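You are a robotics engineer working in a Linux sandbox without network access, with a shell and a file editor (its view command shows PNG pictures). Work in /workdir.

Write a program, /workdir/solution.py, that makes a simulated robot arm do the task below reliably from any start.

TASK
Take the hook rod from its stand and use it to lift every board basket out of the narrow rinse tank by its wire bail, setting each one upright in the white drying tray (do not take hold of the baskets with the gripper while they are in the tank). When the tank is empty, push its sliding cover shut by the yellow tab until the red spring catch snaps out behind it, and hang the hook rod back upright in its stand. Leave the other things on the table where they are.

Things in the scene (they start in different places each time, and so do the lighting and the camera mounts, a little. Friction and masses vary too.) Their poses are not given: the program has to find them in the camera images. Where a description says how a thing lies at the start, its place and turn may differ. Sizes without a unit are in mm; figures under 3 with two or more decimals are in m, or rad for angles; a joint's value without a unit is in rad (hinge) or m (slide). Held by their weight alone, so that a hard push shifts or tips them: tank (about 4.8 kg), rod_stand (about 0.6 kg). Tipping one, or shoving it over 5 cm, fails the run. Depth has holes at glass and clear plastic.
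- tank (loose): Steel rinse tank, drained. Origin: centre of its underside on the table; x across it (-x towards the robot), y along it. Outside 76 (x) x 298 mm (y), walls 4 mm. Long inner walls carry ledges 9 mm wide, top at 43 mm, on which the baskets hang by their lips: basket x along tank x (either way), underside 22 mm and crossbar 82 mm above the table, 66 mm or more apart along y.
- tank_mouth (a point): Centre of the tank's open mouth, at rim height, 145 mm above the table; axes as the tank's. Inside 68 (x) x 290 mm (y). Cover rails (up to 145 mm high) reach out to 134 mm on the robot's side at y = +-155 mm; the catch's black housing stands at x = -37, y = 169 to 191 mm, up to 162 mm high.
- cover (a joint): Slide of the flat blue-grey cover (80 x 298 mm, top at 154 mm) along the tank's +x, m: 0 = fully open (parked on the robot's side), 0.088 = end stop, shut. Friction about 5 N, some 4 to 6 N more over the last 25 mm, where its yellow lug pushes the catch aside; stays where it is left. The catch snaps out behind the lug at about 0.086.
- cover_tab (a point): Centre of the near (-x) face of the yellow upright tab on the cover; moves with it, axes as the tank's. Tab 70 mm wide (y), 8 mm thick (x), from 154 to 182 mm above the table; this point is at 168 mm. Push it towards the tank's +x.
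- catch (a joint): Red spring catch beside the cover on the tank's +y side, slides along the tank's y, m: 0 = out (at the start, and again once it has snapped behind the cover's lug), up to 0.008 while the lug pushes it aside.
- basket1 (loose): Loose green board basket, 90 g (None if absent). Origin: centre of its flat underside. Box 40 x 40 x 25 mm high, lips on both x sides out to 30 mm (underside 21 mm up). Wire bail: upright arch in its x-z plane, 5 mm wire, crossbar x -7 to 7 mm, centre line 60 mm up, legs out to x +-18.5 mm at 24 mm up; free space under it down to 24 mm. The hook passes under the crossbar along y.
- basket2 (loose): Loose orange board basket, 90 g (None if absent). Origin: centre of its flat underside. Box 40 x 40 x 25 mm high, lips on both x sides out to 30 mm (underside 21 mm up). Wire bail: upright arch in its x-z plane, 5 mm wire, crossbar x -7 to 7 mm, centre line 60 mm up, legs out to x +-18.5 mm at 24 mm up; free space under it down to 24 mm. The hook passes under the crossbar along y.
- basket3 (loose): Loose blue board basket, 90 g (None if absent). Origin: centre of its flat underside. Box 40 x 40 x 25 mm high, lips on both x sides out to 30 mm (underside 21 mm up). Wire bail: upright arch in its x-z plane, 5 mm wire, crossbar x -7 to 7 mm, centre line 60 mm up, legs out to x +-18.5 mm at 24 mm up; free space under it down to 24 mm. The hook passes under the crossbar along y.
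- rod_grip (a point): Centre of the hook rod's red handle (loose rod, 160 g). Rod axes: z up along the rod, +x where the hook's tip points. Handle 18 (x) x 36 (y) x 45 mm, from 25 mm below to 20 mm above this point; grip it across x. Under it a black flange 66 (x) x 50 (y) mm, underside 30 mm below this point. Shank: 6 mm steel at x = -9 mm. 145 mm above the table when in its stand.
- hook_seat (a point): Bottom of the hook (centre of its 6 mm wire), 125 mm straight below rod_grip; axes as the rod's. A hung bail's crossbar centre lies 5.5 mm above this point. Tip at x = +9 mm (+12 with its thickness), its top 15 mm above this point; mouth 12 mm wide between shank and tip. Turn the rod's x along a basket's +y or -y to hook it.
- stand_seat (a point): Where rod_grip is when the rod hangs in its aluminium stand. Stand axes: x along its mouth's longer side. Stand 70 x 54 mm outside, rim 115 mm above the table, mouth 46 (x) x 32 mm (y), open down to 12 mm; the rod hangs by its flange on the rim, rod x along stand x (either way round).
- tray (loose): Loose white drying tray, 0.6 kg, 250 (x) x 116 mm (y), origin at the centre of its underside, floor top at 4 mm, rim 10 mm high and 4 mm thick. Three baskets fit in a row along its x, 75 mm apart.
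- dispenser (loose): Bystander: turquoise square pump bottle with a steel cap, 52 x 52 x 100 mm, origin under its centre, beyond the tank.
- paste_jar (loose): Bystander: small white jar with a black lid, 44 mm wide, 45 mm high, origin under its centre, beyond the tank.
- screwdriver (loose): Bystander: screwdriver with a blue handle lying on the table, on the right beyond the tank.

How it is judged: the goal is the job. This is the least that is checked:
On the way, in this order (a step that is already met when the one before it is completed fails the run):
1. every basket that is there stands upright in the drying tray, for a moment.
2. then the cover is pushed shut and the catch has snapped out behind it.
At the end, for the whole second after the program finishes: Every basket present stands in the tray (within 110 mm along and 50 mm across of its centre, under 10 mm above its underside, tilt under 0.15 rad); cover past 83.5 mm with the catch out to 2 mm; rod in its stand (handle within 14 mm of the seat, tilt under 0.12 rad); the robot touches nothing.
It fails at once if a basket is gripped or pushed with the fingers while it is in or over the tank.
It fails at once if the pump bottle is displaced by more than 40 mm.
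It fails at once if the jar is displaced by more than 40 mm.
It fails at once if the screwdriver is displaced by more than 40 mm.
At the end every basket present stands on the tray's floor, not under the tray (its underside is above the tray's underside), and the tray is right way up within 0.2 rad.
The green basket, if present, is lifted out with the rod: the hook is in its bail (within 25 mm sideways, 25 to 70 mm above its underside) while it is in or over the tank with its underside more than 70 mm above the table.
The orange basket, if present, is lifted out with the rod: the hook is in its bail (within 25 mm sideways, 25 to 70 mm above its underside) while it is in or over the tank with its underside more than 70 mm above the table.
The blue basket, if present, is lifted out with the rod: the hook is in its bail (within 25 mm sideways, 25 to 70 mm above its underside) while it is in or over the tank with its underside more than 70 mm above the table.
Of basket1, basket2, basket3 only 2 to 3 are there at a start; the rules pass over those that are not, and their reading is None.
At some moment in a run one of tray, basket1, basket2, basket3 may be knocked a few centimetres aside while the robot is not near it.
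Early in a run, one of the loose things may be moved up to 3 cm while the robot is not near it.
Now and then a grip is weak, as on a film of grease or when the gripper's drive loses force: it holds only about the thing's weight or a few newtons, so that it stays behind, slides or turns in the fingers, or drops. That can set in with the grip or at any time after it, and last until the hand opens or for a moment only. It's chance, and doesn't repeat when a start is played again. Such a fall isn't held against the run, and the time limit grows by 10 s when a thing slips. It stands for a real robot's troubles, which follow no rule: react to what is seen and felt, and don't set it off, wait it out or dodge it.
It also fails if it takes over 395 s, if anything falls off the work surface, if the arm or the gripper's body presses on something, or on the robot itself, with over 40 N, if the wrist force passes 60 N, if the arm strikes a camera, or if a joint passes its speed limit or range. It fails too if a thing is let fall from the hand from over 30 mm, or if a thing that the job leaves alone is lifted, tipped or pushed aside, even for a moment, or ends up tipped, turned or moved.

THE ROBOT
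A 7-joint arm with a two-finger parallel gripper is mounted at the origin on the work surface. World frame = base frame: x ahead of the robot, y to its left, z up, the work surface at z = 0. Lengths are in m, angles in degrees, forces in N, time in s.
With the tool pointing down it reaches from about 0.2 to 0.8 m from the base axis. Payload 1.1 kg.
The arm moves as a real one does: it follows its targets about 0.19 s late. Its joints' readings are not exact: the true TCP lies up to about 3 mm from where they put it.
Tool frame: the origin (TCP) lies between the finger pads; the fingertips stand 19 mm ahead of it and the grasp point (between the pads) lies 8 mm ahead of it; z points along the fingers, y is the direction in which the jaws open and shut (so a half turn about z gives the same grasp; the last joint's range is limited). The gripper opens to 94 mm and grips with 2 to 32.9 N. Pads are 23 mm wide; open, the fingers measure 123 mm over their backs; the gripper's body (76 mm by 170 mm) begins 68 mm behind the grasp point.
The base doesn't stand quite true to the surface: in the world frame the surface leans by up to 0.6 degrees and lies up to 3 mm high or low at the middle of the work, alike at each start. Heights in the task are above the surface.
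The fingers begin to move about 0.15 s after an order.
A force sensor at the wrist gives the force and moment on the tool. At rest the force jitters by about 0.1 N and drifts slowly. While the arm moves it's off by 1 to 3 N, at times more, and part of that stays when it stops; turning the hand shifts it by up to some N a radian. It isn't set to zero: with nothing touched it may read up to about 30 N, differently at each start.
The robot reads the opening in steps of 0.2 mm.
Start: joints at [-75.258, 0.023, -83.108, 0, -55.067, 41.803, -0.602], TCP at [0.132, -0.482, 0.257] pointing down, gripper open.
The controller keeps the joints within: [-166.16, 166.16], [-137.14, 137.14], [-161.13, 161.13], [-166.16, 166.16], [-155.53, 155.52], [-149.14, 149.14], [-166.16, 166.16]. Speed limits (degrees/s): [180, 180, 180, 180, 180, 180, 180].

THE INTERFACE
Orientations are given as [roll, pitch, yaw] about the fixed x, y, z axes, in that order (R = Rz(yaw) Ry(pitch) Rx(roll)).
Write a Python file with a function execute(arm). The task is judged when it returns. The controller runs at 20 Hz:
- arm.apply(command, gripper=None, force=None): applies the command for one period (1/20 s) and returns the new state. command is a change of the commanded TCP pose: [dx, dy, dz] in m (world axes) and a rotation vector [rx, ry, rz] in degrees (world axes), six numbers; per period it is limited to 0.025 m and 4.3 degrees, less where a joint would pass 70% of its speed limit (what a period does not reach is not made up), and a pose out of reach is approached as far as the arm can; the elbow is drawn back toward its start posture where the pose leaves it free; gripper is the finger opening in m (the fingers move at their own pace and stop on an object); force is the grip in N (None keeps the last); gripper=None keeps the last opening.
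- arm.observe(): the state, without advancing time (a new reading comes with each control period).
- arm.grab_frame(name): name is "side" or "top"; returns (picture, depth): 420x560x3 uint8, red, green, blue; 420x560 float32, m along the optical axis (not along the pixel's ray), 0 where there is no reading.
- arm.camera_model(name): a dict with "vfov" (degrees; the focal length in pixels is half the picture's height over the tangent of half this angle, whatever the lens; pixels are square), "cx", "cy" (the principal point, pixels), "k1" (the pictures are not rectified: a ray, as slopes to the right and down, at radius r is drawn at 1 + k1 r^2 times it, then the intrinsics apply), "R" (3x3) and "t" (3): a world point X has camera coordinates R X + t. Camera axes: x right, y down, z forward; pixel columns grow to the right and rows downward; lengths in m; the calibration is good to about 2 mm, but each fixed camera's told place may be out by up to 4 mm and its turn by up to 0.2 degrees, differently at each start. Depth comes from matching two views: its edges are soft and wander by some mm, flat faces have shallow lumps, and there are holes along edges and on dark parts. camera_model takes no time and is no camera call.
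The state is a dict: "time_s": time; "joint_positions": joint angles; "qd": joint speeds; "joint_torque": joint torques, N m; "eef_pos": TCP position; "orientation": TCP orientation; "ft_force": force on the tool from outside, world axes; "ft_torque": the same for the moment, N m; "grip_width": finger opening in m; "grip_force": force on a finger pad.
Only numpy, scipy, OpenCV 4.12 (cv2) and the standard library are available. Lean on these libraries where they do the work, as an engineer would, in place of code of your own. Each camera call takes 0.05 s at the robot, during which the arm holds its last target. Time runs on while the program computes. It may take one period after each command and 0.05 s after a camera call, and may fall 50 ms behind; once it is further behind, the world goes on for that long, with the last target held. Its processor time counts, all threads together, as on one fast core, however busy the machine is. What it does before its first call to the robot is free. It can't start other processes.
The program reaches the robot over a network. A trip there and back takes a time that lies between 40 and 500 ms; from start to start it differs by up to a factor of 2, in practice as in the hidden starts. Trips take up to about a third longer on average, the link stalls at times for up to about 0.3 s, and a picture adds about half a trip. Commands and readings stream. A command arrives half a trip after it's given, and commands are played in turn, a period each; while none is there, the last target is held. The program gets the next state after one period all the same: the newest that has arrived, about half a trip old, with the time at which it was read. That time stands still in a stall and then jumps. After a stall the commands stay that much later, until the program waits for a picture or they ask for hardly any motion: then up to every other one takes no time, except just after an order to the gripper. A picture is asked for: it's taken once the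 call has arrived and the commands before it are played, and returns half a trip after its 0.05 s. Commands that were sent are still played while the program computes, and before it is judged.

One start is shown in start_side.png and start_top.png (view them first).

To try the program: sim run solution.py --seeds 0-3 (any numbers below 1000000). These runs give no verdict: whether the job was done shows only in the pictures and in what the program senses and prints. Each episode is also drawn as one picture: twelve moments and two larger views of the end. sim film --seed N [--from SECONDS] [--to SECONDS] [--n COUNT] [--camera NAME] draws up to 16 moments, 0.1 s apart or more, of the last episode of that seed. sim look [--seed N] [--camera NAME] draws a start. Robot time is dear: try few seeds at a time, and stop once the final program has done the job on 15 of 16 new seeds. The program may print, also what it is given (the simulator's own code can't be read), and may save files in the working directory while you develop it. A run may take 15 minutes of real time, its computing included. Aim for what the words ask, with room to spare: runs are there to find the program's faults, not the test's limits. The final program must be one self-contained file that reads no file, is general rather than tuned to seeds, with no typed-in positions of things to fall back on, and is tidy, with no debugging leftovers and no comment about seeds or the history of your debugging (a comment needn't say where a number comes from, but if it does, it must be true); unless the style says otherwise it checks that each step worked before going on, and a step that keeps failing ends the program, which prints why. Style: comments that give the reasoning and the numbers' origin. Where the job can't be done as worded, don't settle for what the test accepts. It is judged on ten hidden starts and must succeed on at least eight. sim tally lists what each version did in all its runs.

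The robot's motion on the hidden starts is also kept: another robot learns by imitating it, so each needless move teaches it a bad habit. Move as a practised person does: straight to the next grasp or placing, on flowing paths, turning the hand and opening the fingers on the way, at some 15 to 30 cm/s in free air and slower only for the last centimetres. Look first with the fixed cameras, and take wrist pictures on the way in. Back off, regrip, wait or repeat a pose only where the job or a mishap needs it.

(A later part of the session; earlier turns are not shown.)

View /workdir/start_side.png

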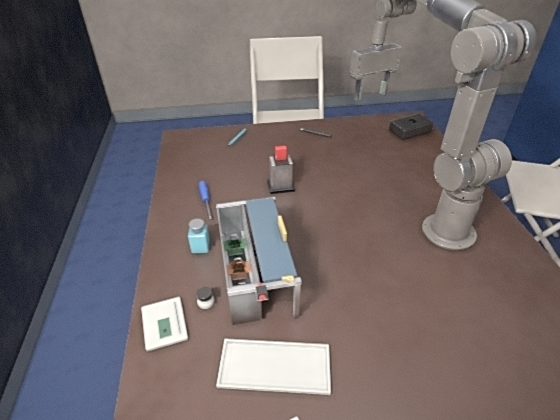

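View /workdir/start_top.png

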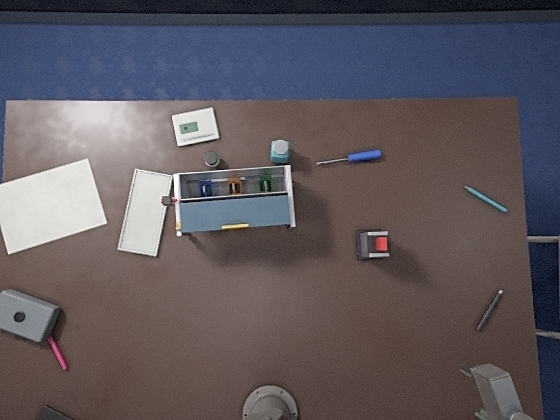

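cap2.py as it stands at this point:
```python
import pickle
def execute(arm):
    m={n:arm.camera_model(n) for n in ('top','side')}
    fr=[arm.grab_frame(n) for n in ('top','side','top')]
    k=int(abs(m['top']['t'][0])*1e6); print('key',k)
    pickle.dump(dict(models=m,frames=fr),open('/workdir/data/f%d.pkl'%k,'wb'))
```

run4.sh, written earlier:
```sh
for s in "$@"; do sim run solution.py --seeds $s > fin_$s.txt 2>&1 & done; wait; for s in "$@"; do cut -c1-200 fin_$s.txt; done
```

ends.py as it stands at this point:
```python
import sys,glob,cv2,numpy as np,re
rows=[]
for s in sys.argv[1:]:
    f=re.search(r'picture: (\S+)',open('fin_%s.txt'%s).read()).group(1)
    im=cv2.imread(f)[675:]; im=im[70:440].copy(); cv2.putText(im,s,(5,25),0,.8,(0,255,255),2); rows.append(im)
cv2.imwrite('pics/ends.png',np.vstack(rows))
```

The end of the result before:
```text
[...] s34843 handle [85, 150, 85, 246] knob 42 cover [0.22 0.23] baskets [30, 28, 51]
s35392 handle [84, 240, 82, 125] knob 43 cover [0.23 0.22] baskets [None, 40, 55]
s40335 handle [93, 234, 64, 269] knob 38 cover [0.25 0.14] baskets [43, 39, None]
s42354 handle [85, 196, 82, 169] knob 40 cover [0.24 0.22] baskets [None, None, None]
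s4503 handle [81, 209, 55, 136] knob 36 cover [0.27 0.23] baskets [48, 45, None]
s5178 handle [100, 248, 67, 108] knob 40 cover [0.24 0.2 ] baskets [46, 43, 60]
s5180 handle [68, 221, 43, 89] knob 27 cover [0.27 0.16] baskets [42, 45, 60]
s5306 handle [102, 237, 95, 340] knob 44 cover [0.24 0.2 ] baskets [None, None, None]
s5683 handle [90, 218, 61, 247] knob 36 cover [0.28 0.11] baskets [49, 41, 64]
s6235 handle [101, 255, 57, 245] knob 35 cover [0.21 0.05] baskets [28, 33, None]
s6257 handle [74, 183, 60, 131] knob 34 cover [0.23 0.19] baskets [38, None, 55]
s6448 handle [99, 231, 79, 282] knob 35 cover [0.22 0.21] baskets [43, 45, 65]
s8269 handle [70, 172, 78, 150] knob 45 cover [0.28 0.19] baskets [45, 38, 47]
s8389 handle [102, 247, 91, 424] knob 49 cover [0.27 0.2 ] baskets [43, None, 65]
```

```bash
cd /workdir; awk 'length>120' solution.py; cp fin_808.txt old_808.txt; sh run4.sh 808 | grep -v "drawn\|1 run\|printed"; python3 ends.py 808
cat > starts.py <<'E'
import sys,subprocess,re,cv2,numpy as np
ims=[]
for s in sys.argv[1:]:
    t=open('fin_%s.txt'%s).read(); got=sorted(set(re.findall(r'set the (\w+) basket',t)))
    if len(got)==3: continue
    f=re.search(r'picture: (\S+)',subprocess.run(['sim','look','--seed',s,'--camera','top'],capture_output=True,text=True).stdout).group(1)
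    im=cv2.resize(cv2.imread(f)[130:280,160:400],None,fx=1.3,fy=1.3,interpolation=cv2.INTER_CUBIC)
    cv2.putText(im,s+' '+' '.join(got),(3,16),0,.55,(0,255,255),2); ims.append(im)
while len(ims)%4: ims.append(ims[0]*0)
cv2.imwrite('pics/starts.png',np.vstack([np.hstack(ims[i:i+4]) for i in range(0,len(ims),4)]))
E
python3 starts.py $(ls fin_[3-8]*.txt | tr -dc '0-9\n')
```

View /workdir/pics/ends.png

View /workdir/pics/starts.png

```text
seed 808: ran (53.48 s, 1.34 s of it while the program computed)
  peaks (forces smoothed over 0.04 s; joint_speed as a share of its limit): {'wrist_N': 32.95, 'joint_speed': 0.44}
      0.9 s: take the rod
     10.0 s: hook the blue basket
     17.1 s: set the blue basket down
     21.3 s: hook the orange basket
     28.2 s: set the orange basket down
     33.3 s: shut the cover
     42.5 s: hang the rod
    Done: baskets in the tray, cover latched, rod in its stand.
```

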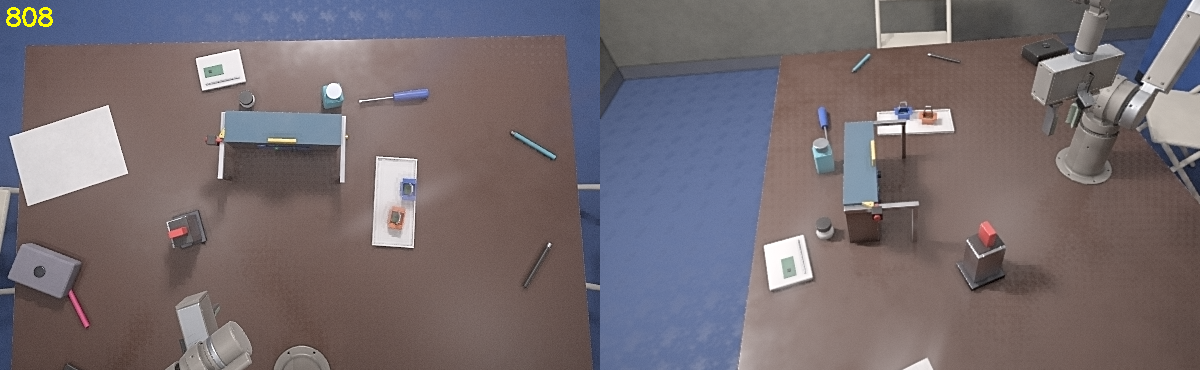

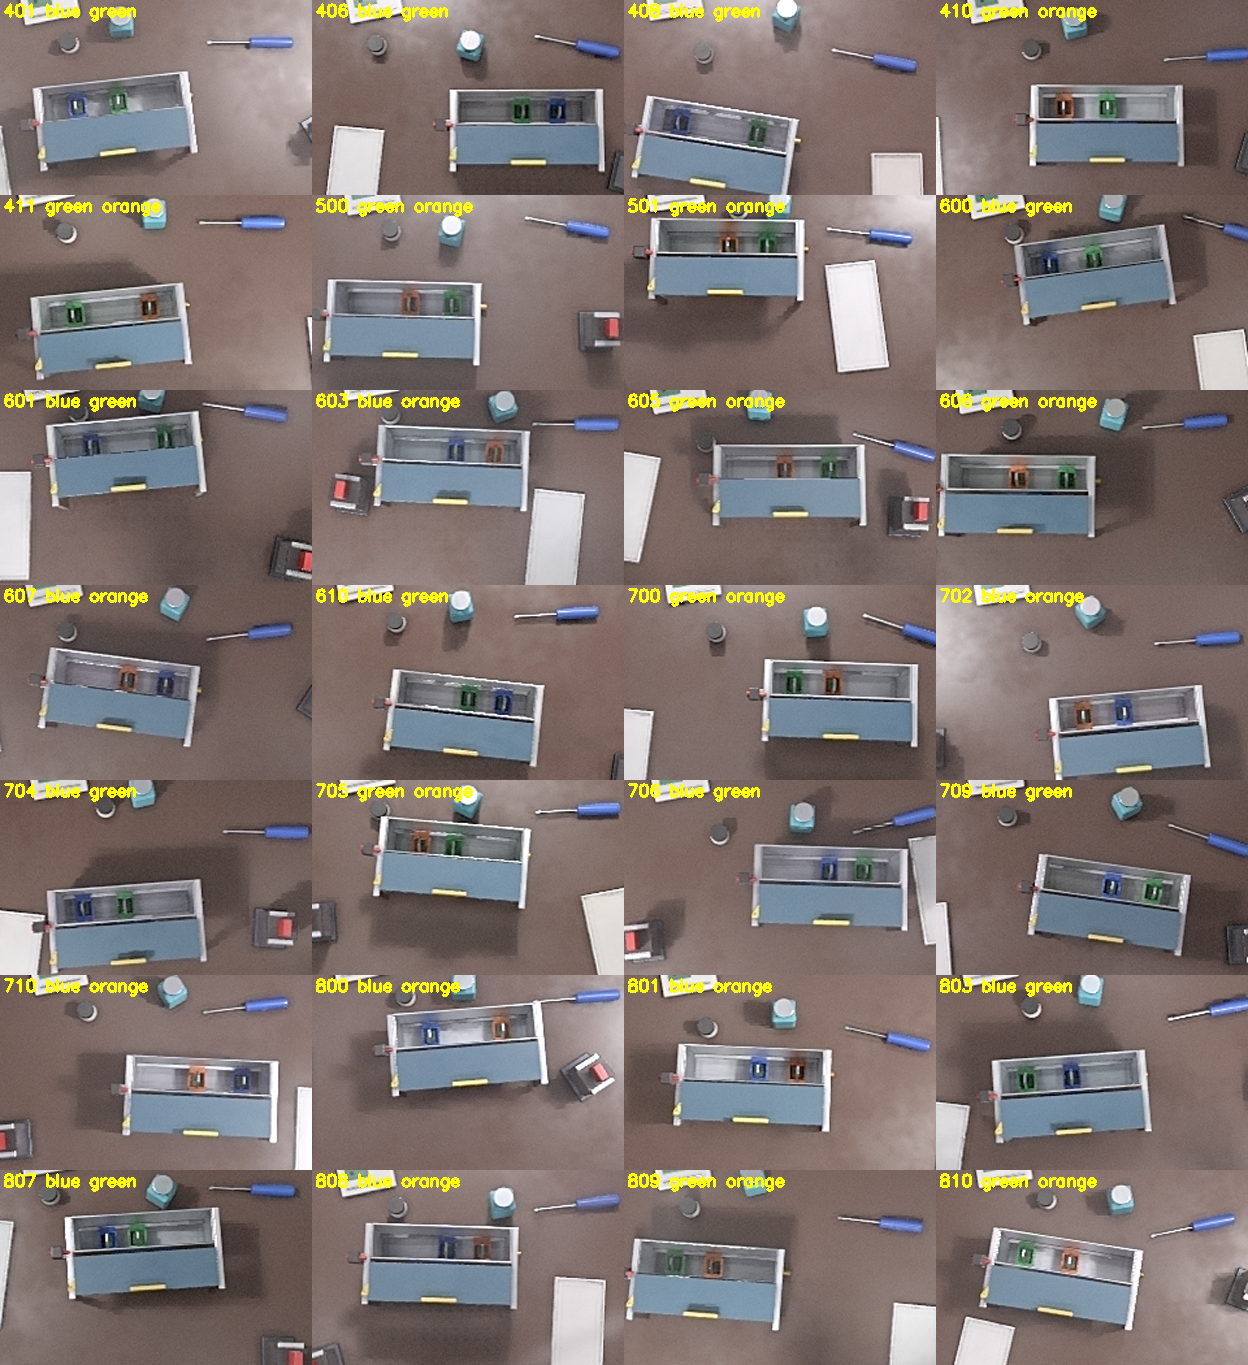

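```bash
cd /workdir; md5sum solution.py; sh run4.sh 900 901 902 903 | grep -v "drawn\|1 run\|printed"; python3 ends.py 900 901 902 903
```

View /workdir/pics/ends.png

```text
48638e94e9ff4610d4ba48c39c795169  solution.py
seed 900: ran (56.62 s, 0.94 s of it while the program computed)
  peaks (forces smoothed over 0.04 s; joint_speed as a share of its limit): {'wrist_N': 31.88, 'joint_speed': 0.41}
      1.3 s: take the rod
     10.1 s: hook the blue basket
     19.0 s: set the blue basket down
     24.4 s: hook the orange basket
     33.0 s: set the orange basket down
     39.2 s: shut the cover
     48.9 s: hang the rod
    Done: baskets in the tray, cover latched, rod in its stand.
seed 901: ran (74.08 s, 1.43 s of it while the program computed)
  peaks (forces smoothed over 0.04 s; joint_speed as a share of its limit): {'wrist_N': 32.59, 'joint_speed': 0.38}
      1.4 s: take the rod
     14.8 s: hook the orange basket
     23.2 s: set the orange basket down
     28.2 s: hook the green basket
     36.5 s: set the green basket down
     41.5 s: hook the blue basket
     50.7 s: set the blue basket down
     56.8 s: shut the cover
     66.5 s: hang the rod
    Done: baskets in the tray, cover latched, rod in its stand.
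seed 902: ran (2.64 s, 0.06 s of it while the program computed)
  peaks (forces smoothed over 0.04 s; joint_speed as a share of its limit): {'wrist_N': 0.02, 'joint_speed': 0.0}
    Stopped: the tank's cover is not to be seen.
seed 903: ran (55.36 s, 1.06 s of it while the program computed)
  peaks (forces smoothed over 0.04 s; joint_speed as a share of its limit): {'wrist_N': 33.25, 'joint_speed': 0.44}
      1.1 s: take the rod
     11.3 s: hook the blue basket
     19.5 s: set the blue basket down
     24.3 s: hook the orange basket
     32.7 s: set the orange basket down
     38.4 s: shut the cover
     47.9 s: hang the rod
    Done: baskets in the tray, cover latched, rod in its stand.
Traceback (most recent call last):
  File "/workdir/ends.py", line 4, in <module>
    f=re.search(r'picture: (\S+)',open('fin_%s.txt'%s).read()).group(1)
      ^^^^^^^^^^^^^^^^^^^^^^^^^^^^^^^^^^^^^^^^^^^^^^^^^^^^^^^^^^^^^^
AttributeError: 'NoneType' object has no attribute 'group'
```

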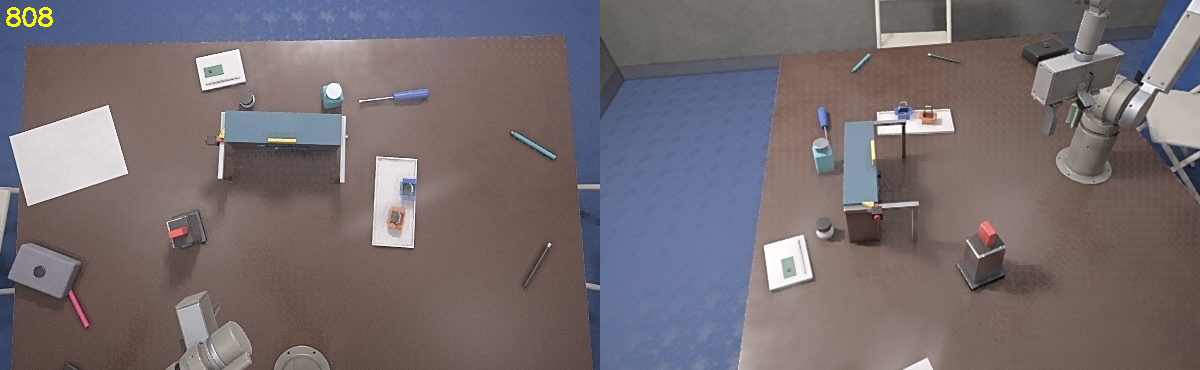

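```bash
cd /workdir; python3 ends.py 900 901 903; K=$(sim run cap2.py --seeds 902 | grep key | tr -dc 0-9); echo $K; cat > cv.py <<'E'
import pickle,sys
exec(open('p1.py').read())
D=pickle.load(open('data/f%s.pkl'%sys.argv[1],'rb')); cams=[Camera(D['models'][n]) for n in ('top','side')]
try: print(align_cameras(cams,D['frames'][:2]))
except Failed as e: print(e)
V=[View(c,*f) for c,f in zip(cams,D['frames'])]
near=spot_cover(V); print(near,[spot_cover([v]) for v in V]); rows=[]
for v in V:
    if near is not None: print(fit_outline([(v.cam, v.b - v.r)], COVER_TOP, near, 7, (6, 3, 2)))
    m=(v.b - v.r > 0.09 * v.value) & (abs(v.height - 0.154) < 0.02)
    rows.append(np.hstack([v.picture,np.dstack([np.clip((v.b-v.r)*4+100,0,255)]*2+[m*255]).astype(np.uint8)]))
cv2.imwrite('pics/cv.png',np.vstack(rows)[...,::-1])
E
python3 cv.py $K
```

View /workdir/pics/cv.png

View /workdir/pics/ends.png

```text
16957
the tank's cover is not to be seen
[0.5553205013275146, 0.09202250838279724, np.float64(0.009253642147211805)] [[0.5553205013275146, 0.09202250838279724, np.float64(0.009253642147211805)], None]
(array([0.55320422, 0.0922666 , 0.03008959]), np.float64(0.8955223880597015))
(array([ 0.56052502,  0.09600951, -0.01471307]), np.float64(0.3897058823529412))
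```

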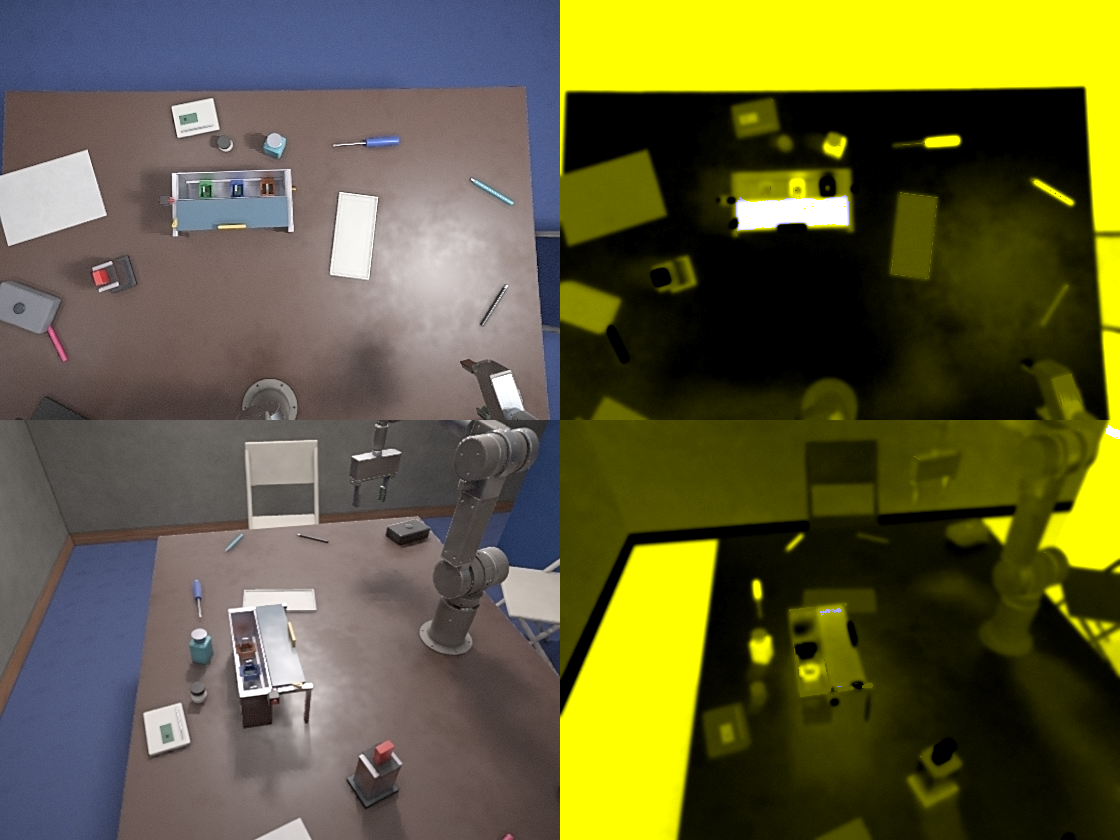

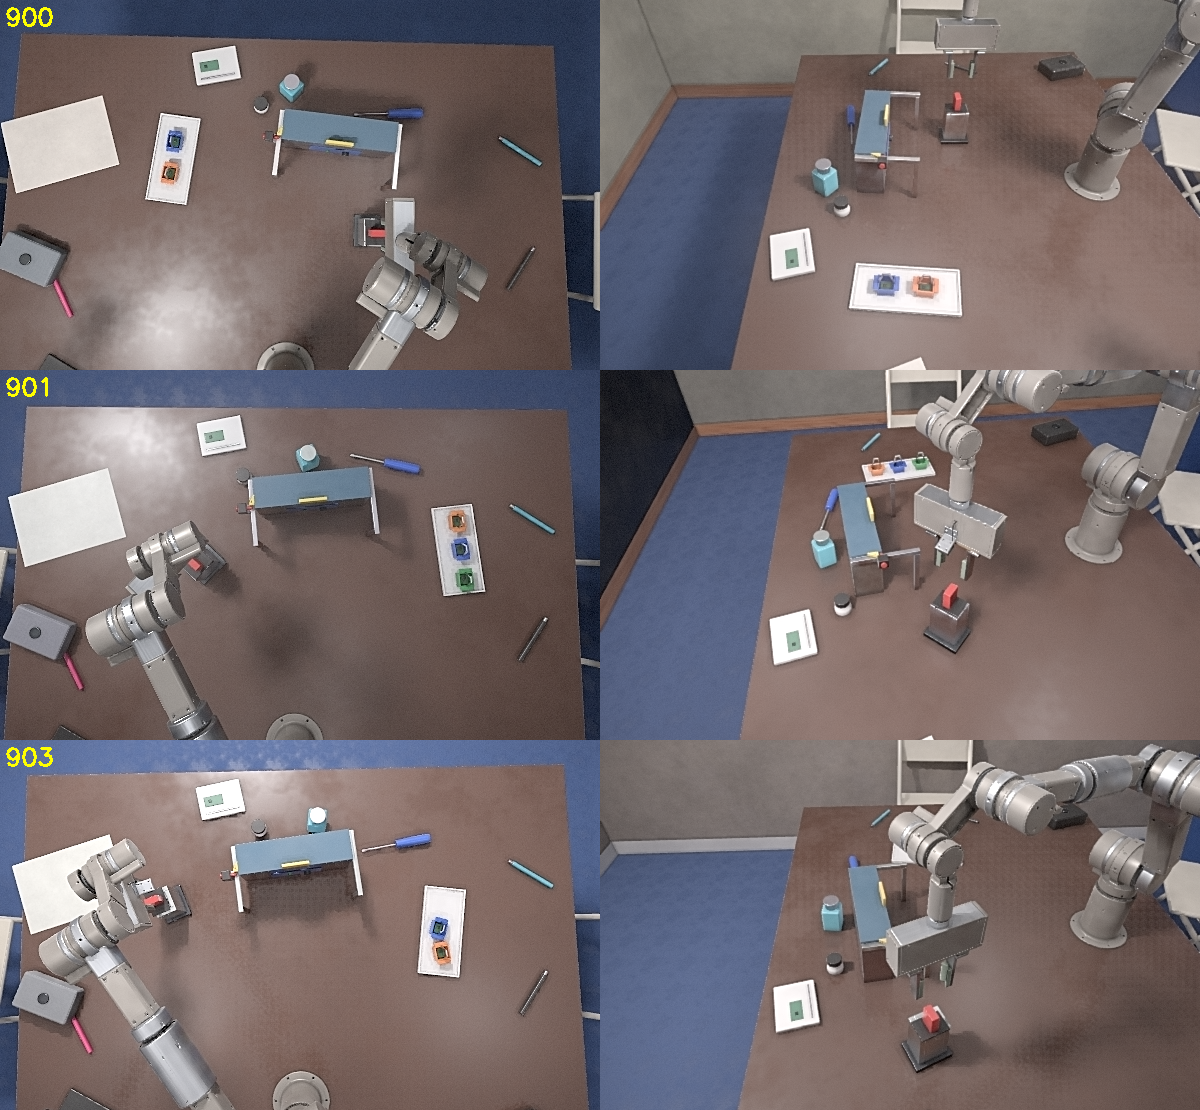

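```bash
cd /workdir; cat > scan.py <<'E'
import subprocess,re,cv2,numpy as np,pickle,os
out={}
for s in range(2000,2150):
    for c in ('top','side'):
        f=re.search(r'picture: (\S+)',subprocess.run(['sim','look','--seed',str(s),'--camera',c],capture_output=True,text=True).stdout).group(1)
        out[s,c]=cv2.imread(f)
pickle.dump(out,open('scan.pkl','wb'))
E
time python3 scan.py
cat > scan2.py <<'E'
import pickle,cv2,numpy as np
o=pickle.load(open('scan.pkl','rb')); S=sorted({s for s,_ in o})
def cover(im):
    b,g,r=cv2.split(im.astype(np.float32)); m=(b-r>.17*b)&(g-r>.55*(b-r))&(g-r<.85*(b-r))&(b>50)
    return cv2.morphologyEx(m.astype(np.uint8),cv2.MORPH_OPEN,np.ones((5,5))).sum()
rows=[]
for c,crop in (('side',(slice(130,350),slice(130,380))),('top',(slice(100,320),slice(155,405)))):
    w=sorted(S,key=lambda s:cover(o[s,c]))[:10]; print(c,[(s,int(cover(o[s,c]))) for s in w])
    ims=[cv2.putText(o[s,c][crop].copy(),str(s),(3,16),0,.55,(0,255,255),2) for s in w]
    rows+=[np.hstack(ims[:5]),np.hstack(ims[5:])]
def red(im):
    b,g,r=cv2.split(im[100:400,80:520].astype(np.float32)); return np.sort((r-g-np.maximum(g-b,0)-np.maximum(b-g,0)).ravel())[-60]
w=sorted(S,key=lambda s:red(o[s,'top']))[:5]; print('red',w)
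rows.append(np.hstack([cv2.putText(cv2.resize(o[s,'top'],(250,220),interpolation=cv2.INTER_AREA),str(s),(3,16),0,.55,(0,255,255),2) for s in w]))
cv2.imwrite('pics/scan.png',np.vstack(rows))
E
python3 scan2.py
```

View /workdir/pics/scan.png

```text
side [(2051, 68), (2042, 95), (2079, 157), (2139, 182), (2129, 183), (2020, 196), (2135, 214), (2013, 230), (2058, 237), (2026, 242)]
top [(2095, 121), (2129, 126), (2082, 144), (2068, 146), (2036, 150), (2140, 152), (2033, 154), (2135, 159), (2055, 160), (2139, 167)]
red [2125, 2007, 2054, 2112, 2008]

real	7m27.721s
user	0m15.450s
sys	0m3.885s
```

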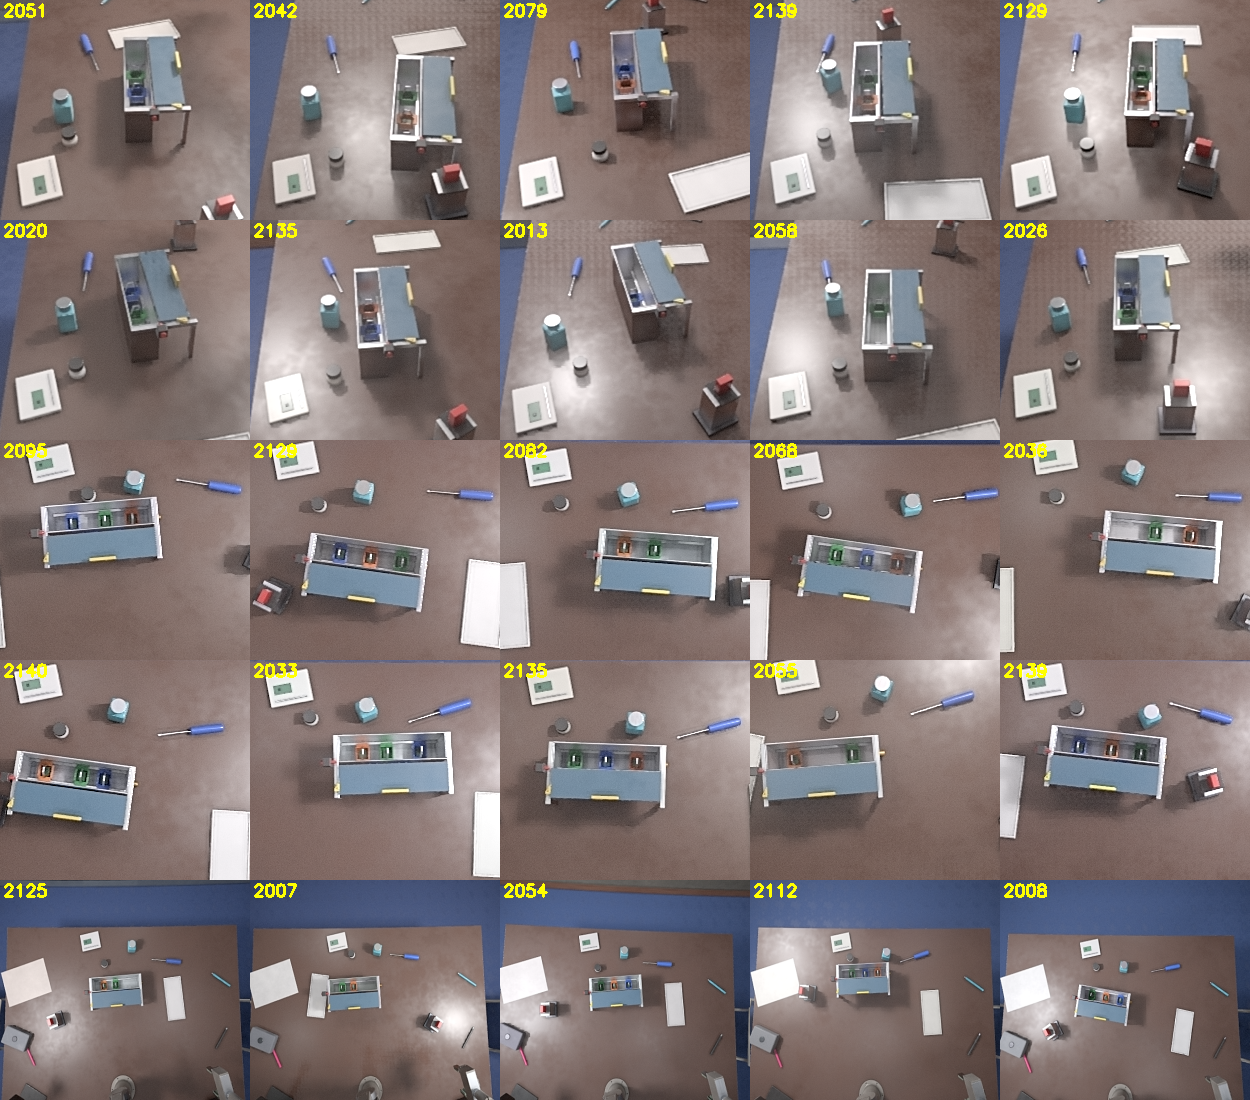

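```bash
cd /workdir; sed -i 's/(g-r>.55\*(b-r))/(g-r>.42*(b-r))/; s/(b-r>.17\*b)/(b-r>.14*b)/' scan2.py; cat >> scan2.py <<'E'
ims=[]
for s in sorted(S,key=lambda s:red(o[s,'top']))[:10]:
    im=o[s,'top']; b,g,r=cv2.split(im.astype(np.float32)); m=cv2.blur(r-g-np.maximum(g-b,0)-2*np.maximum(b-g,0),(5,5)); m[:,:85]=0
    v,u=np.unravel_index(m.argmax(),m.shape)
    ims.append(cv2.putText(cv2.resize(im[v-22:v+22,u-25:u+25],(250,220),interpolation=cv2.INTER_CUBIC),str(s),(3,16),0,.55,(0,255,255),2))
cv2.imwrite('pics/scan.png',np.vstack(rows[:4]+[np.hstack(ims[:5]),np.hstack(ims[5:])]))
E
python3 scan2.py
```

View /workdir/pics/scan.png

```text
side [(2042, 274), (2068, 318), (2145, 338), (2131, 350), (2095, 355), (2007, 371), (2033, 393), (2005, 400), (2118, 403), (2075, 436)]
top [(2095, 3003), (2068, 3013), (2036, 3015), (2139, 3054), (2040, 3075), (2033, 3084), (2015, 3092), (2074, 3107), (2118, 3129), (2121, 3132)]
red [2125, 2007, 2054, 2112, 2008]
```

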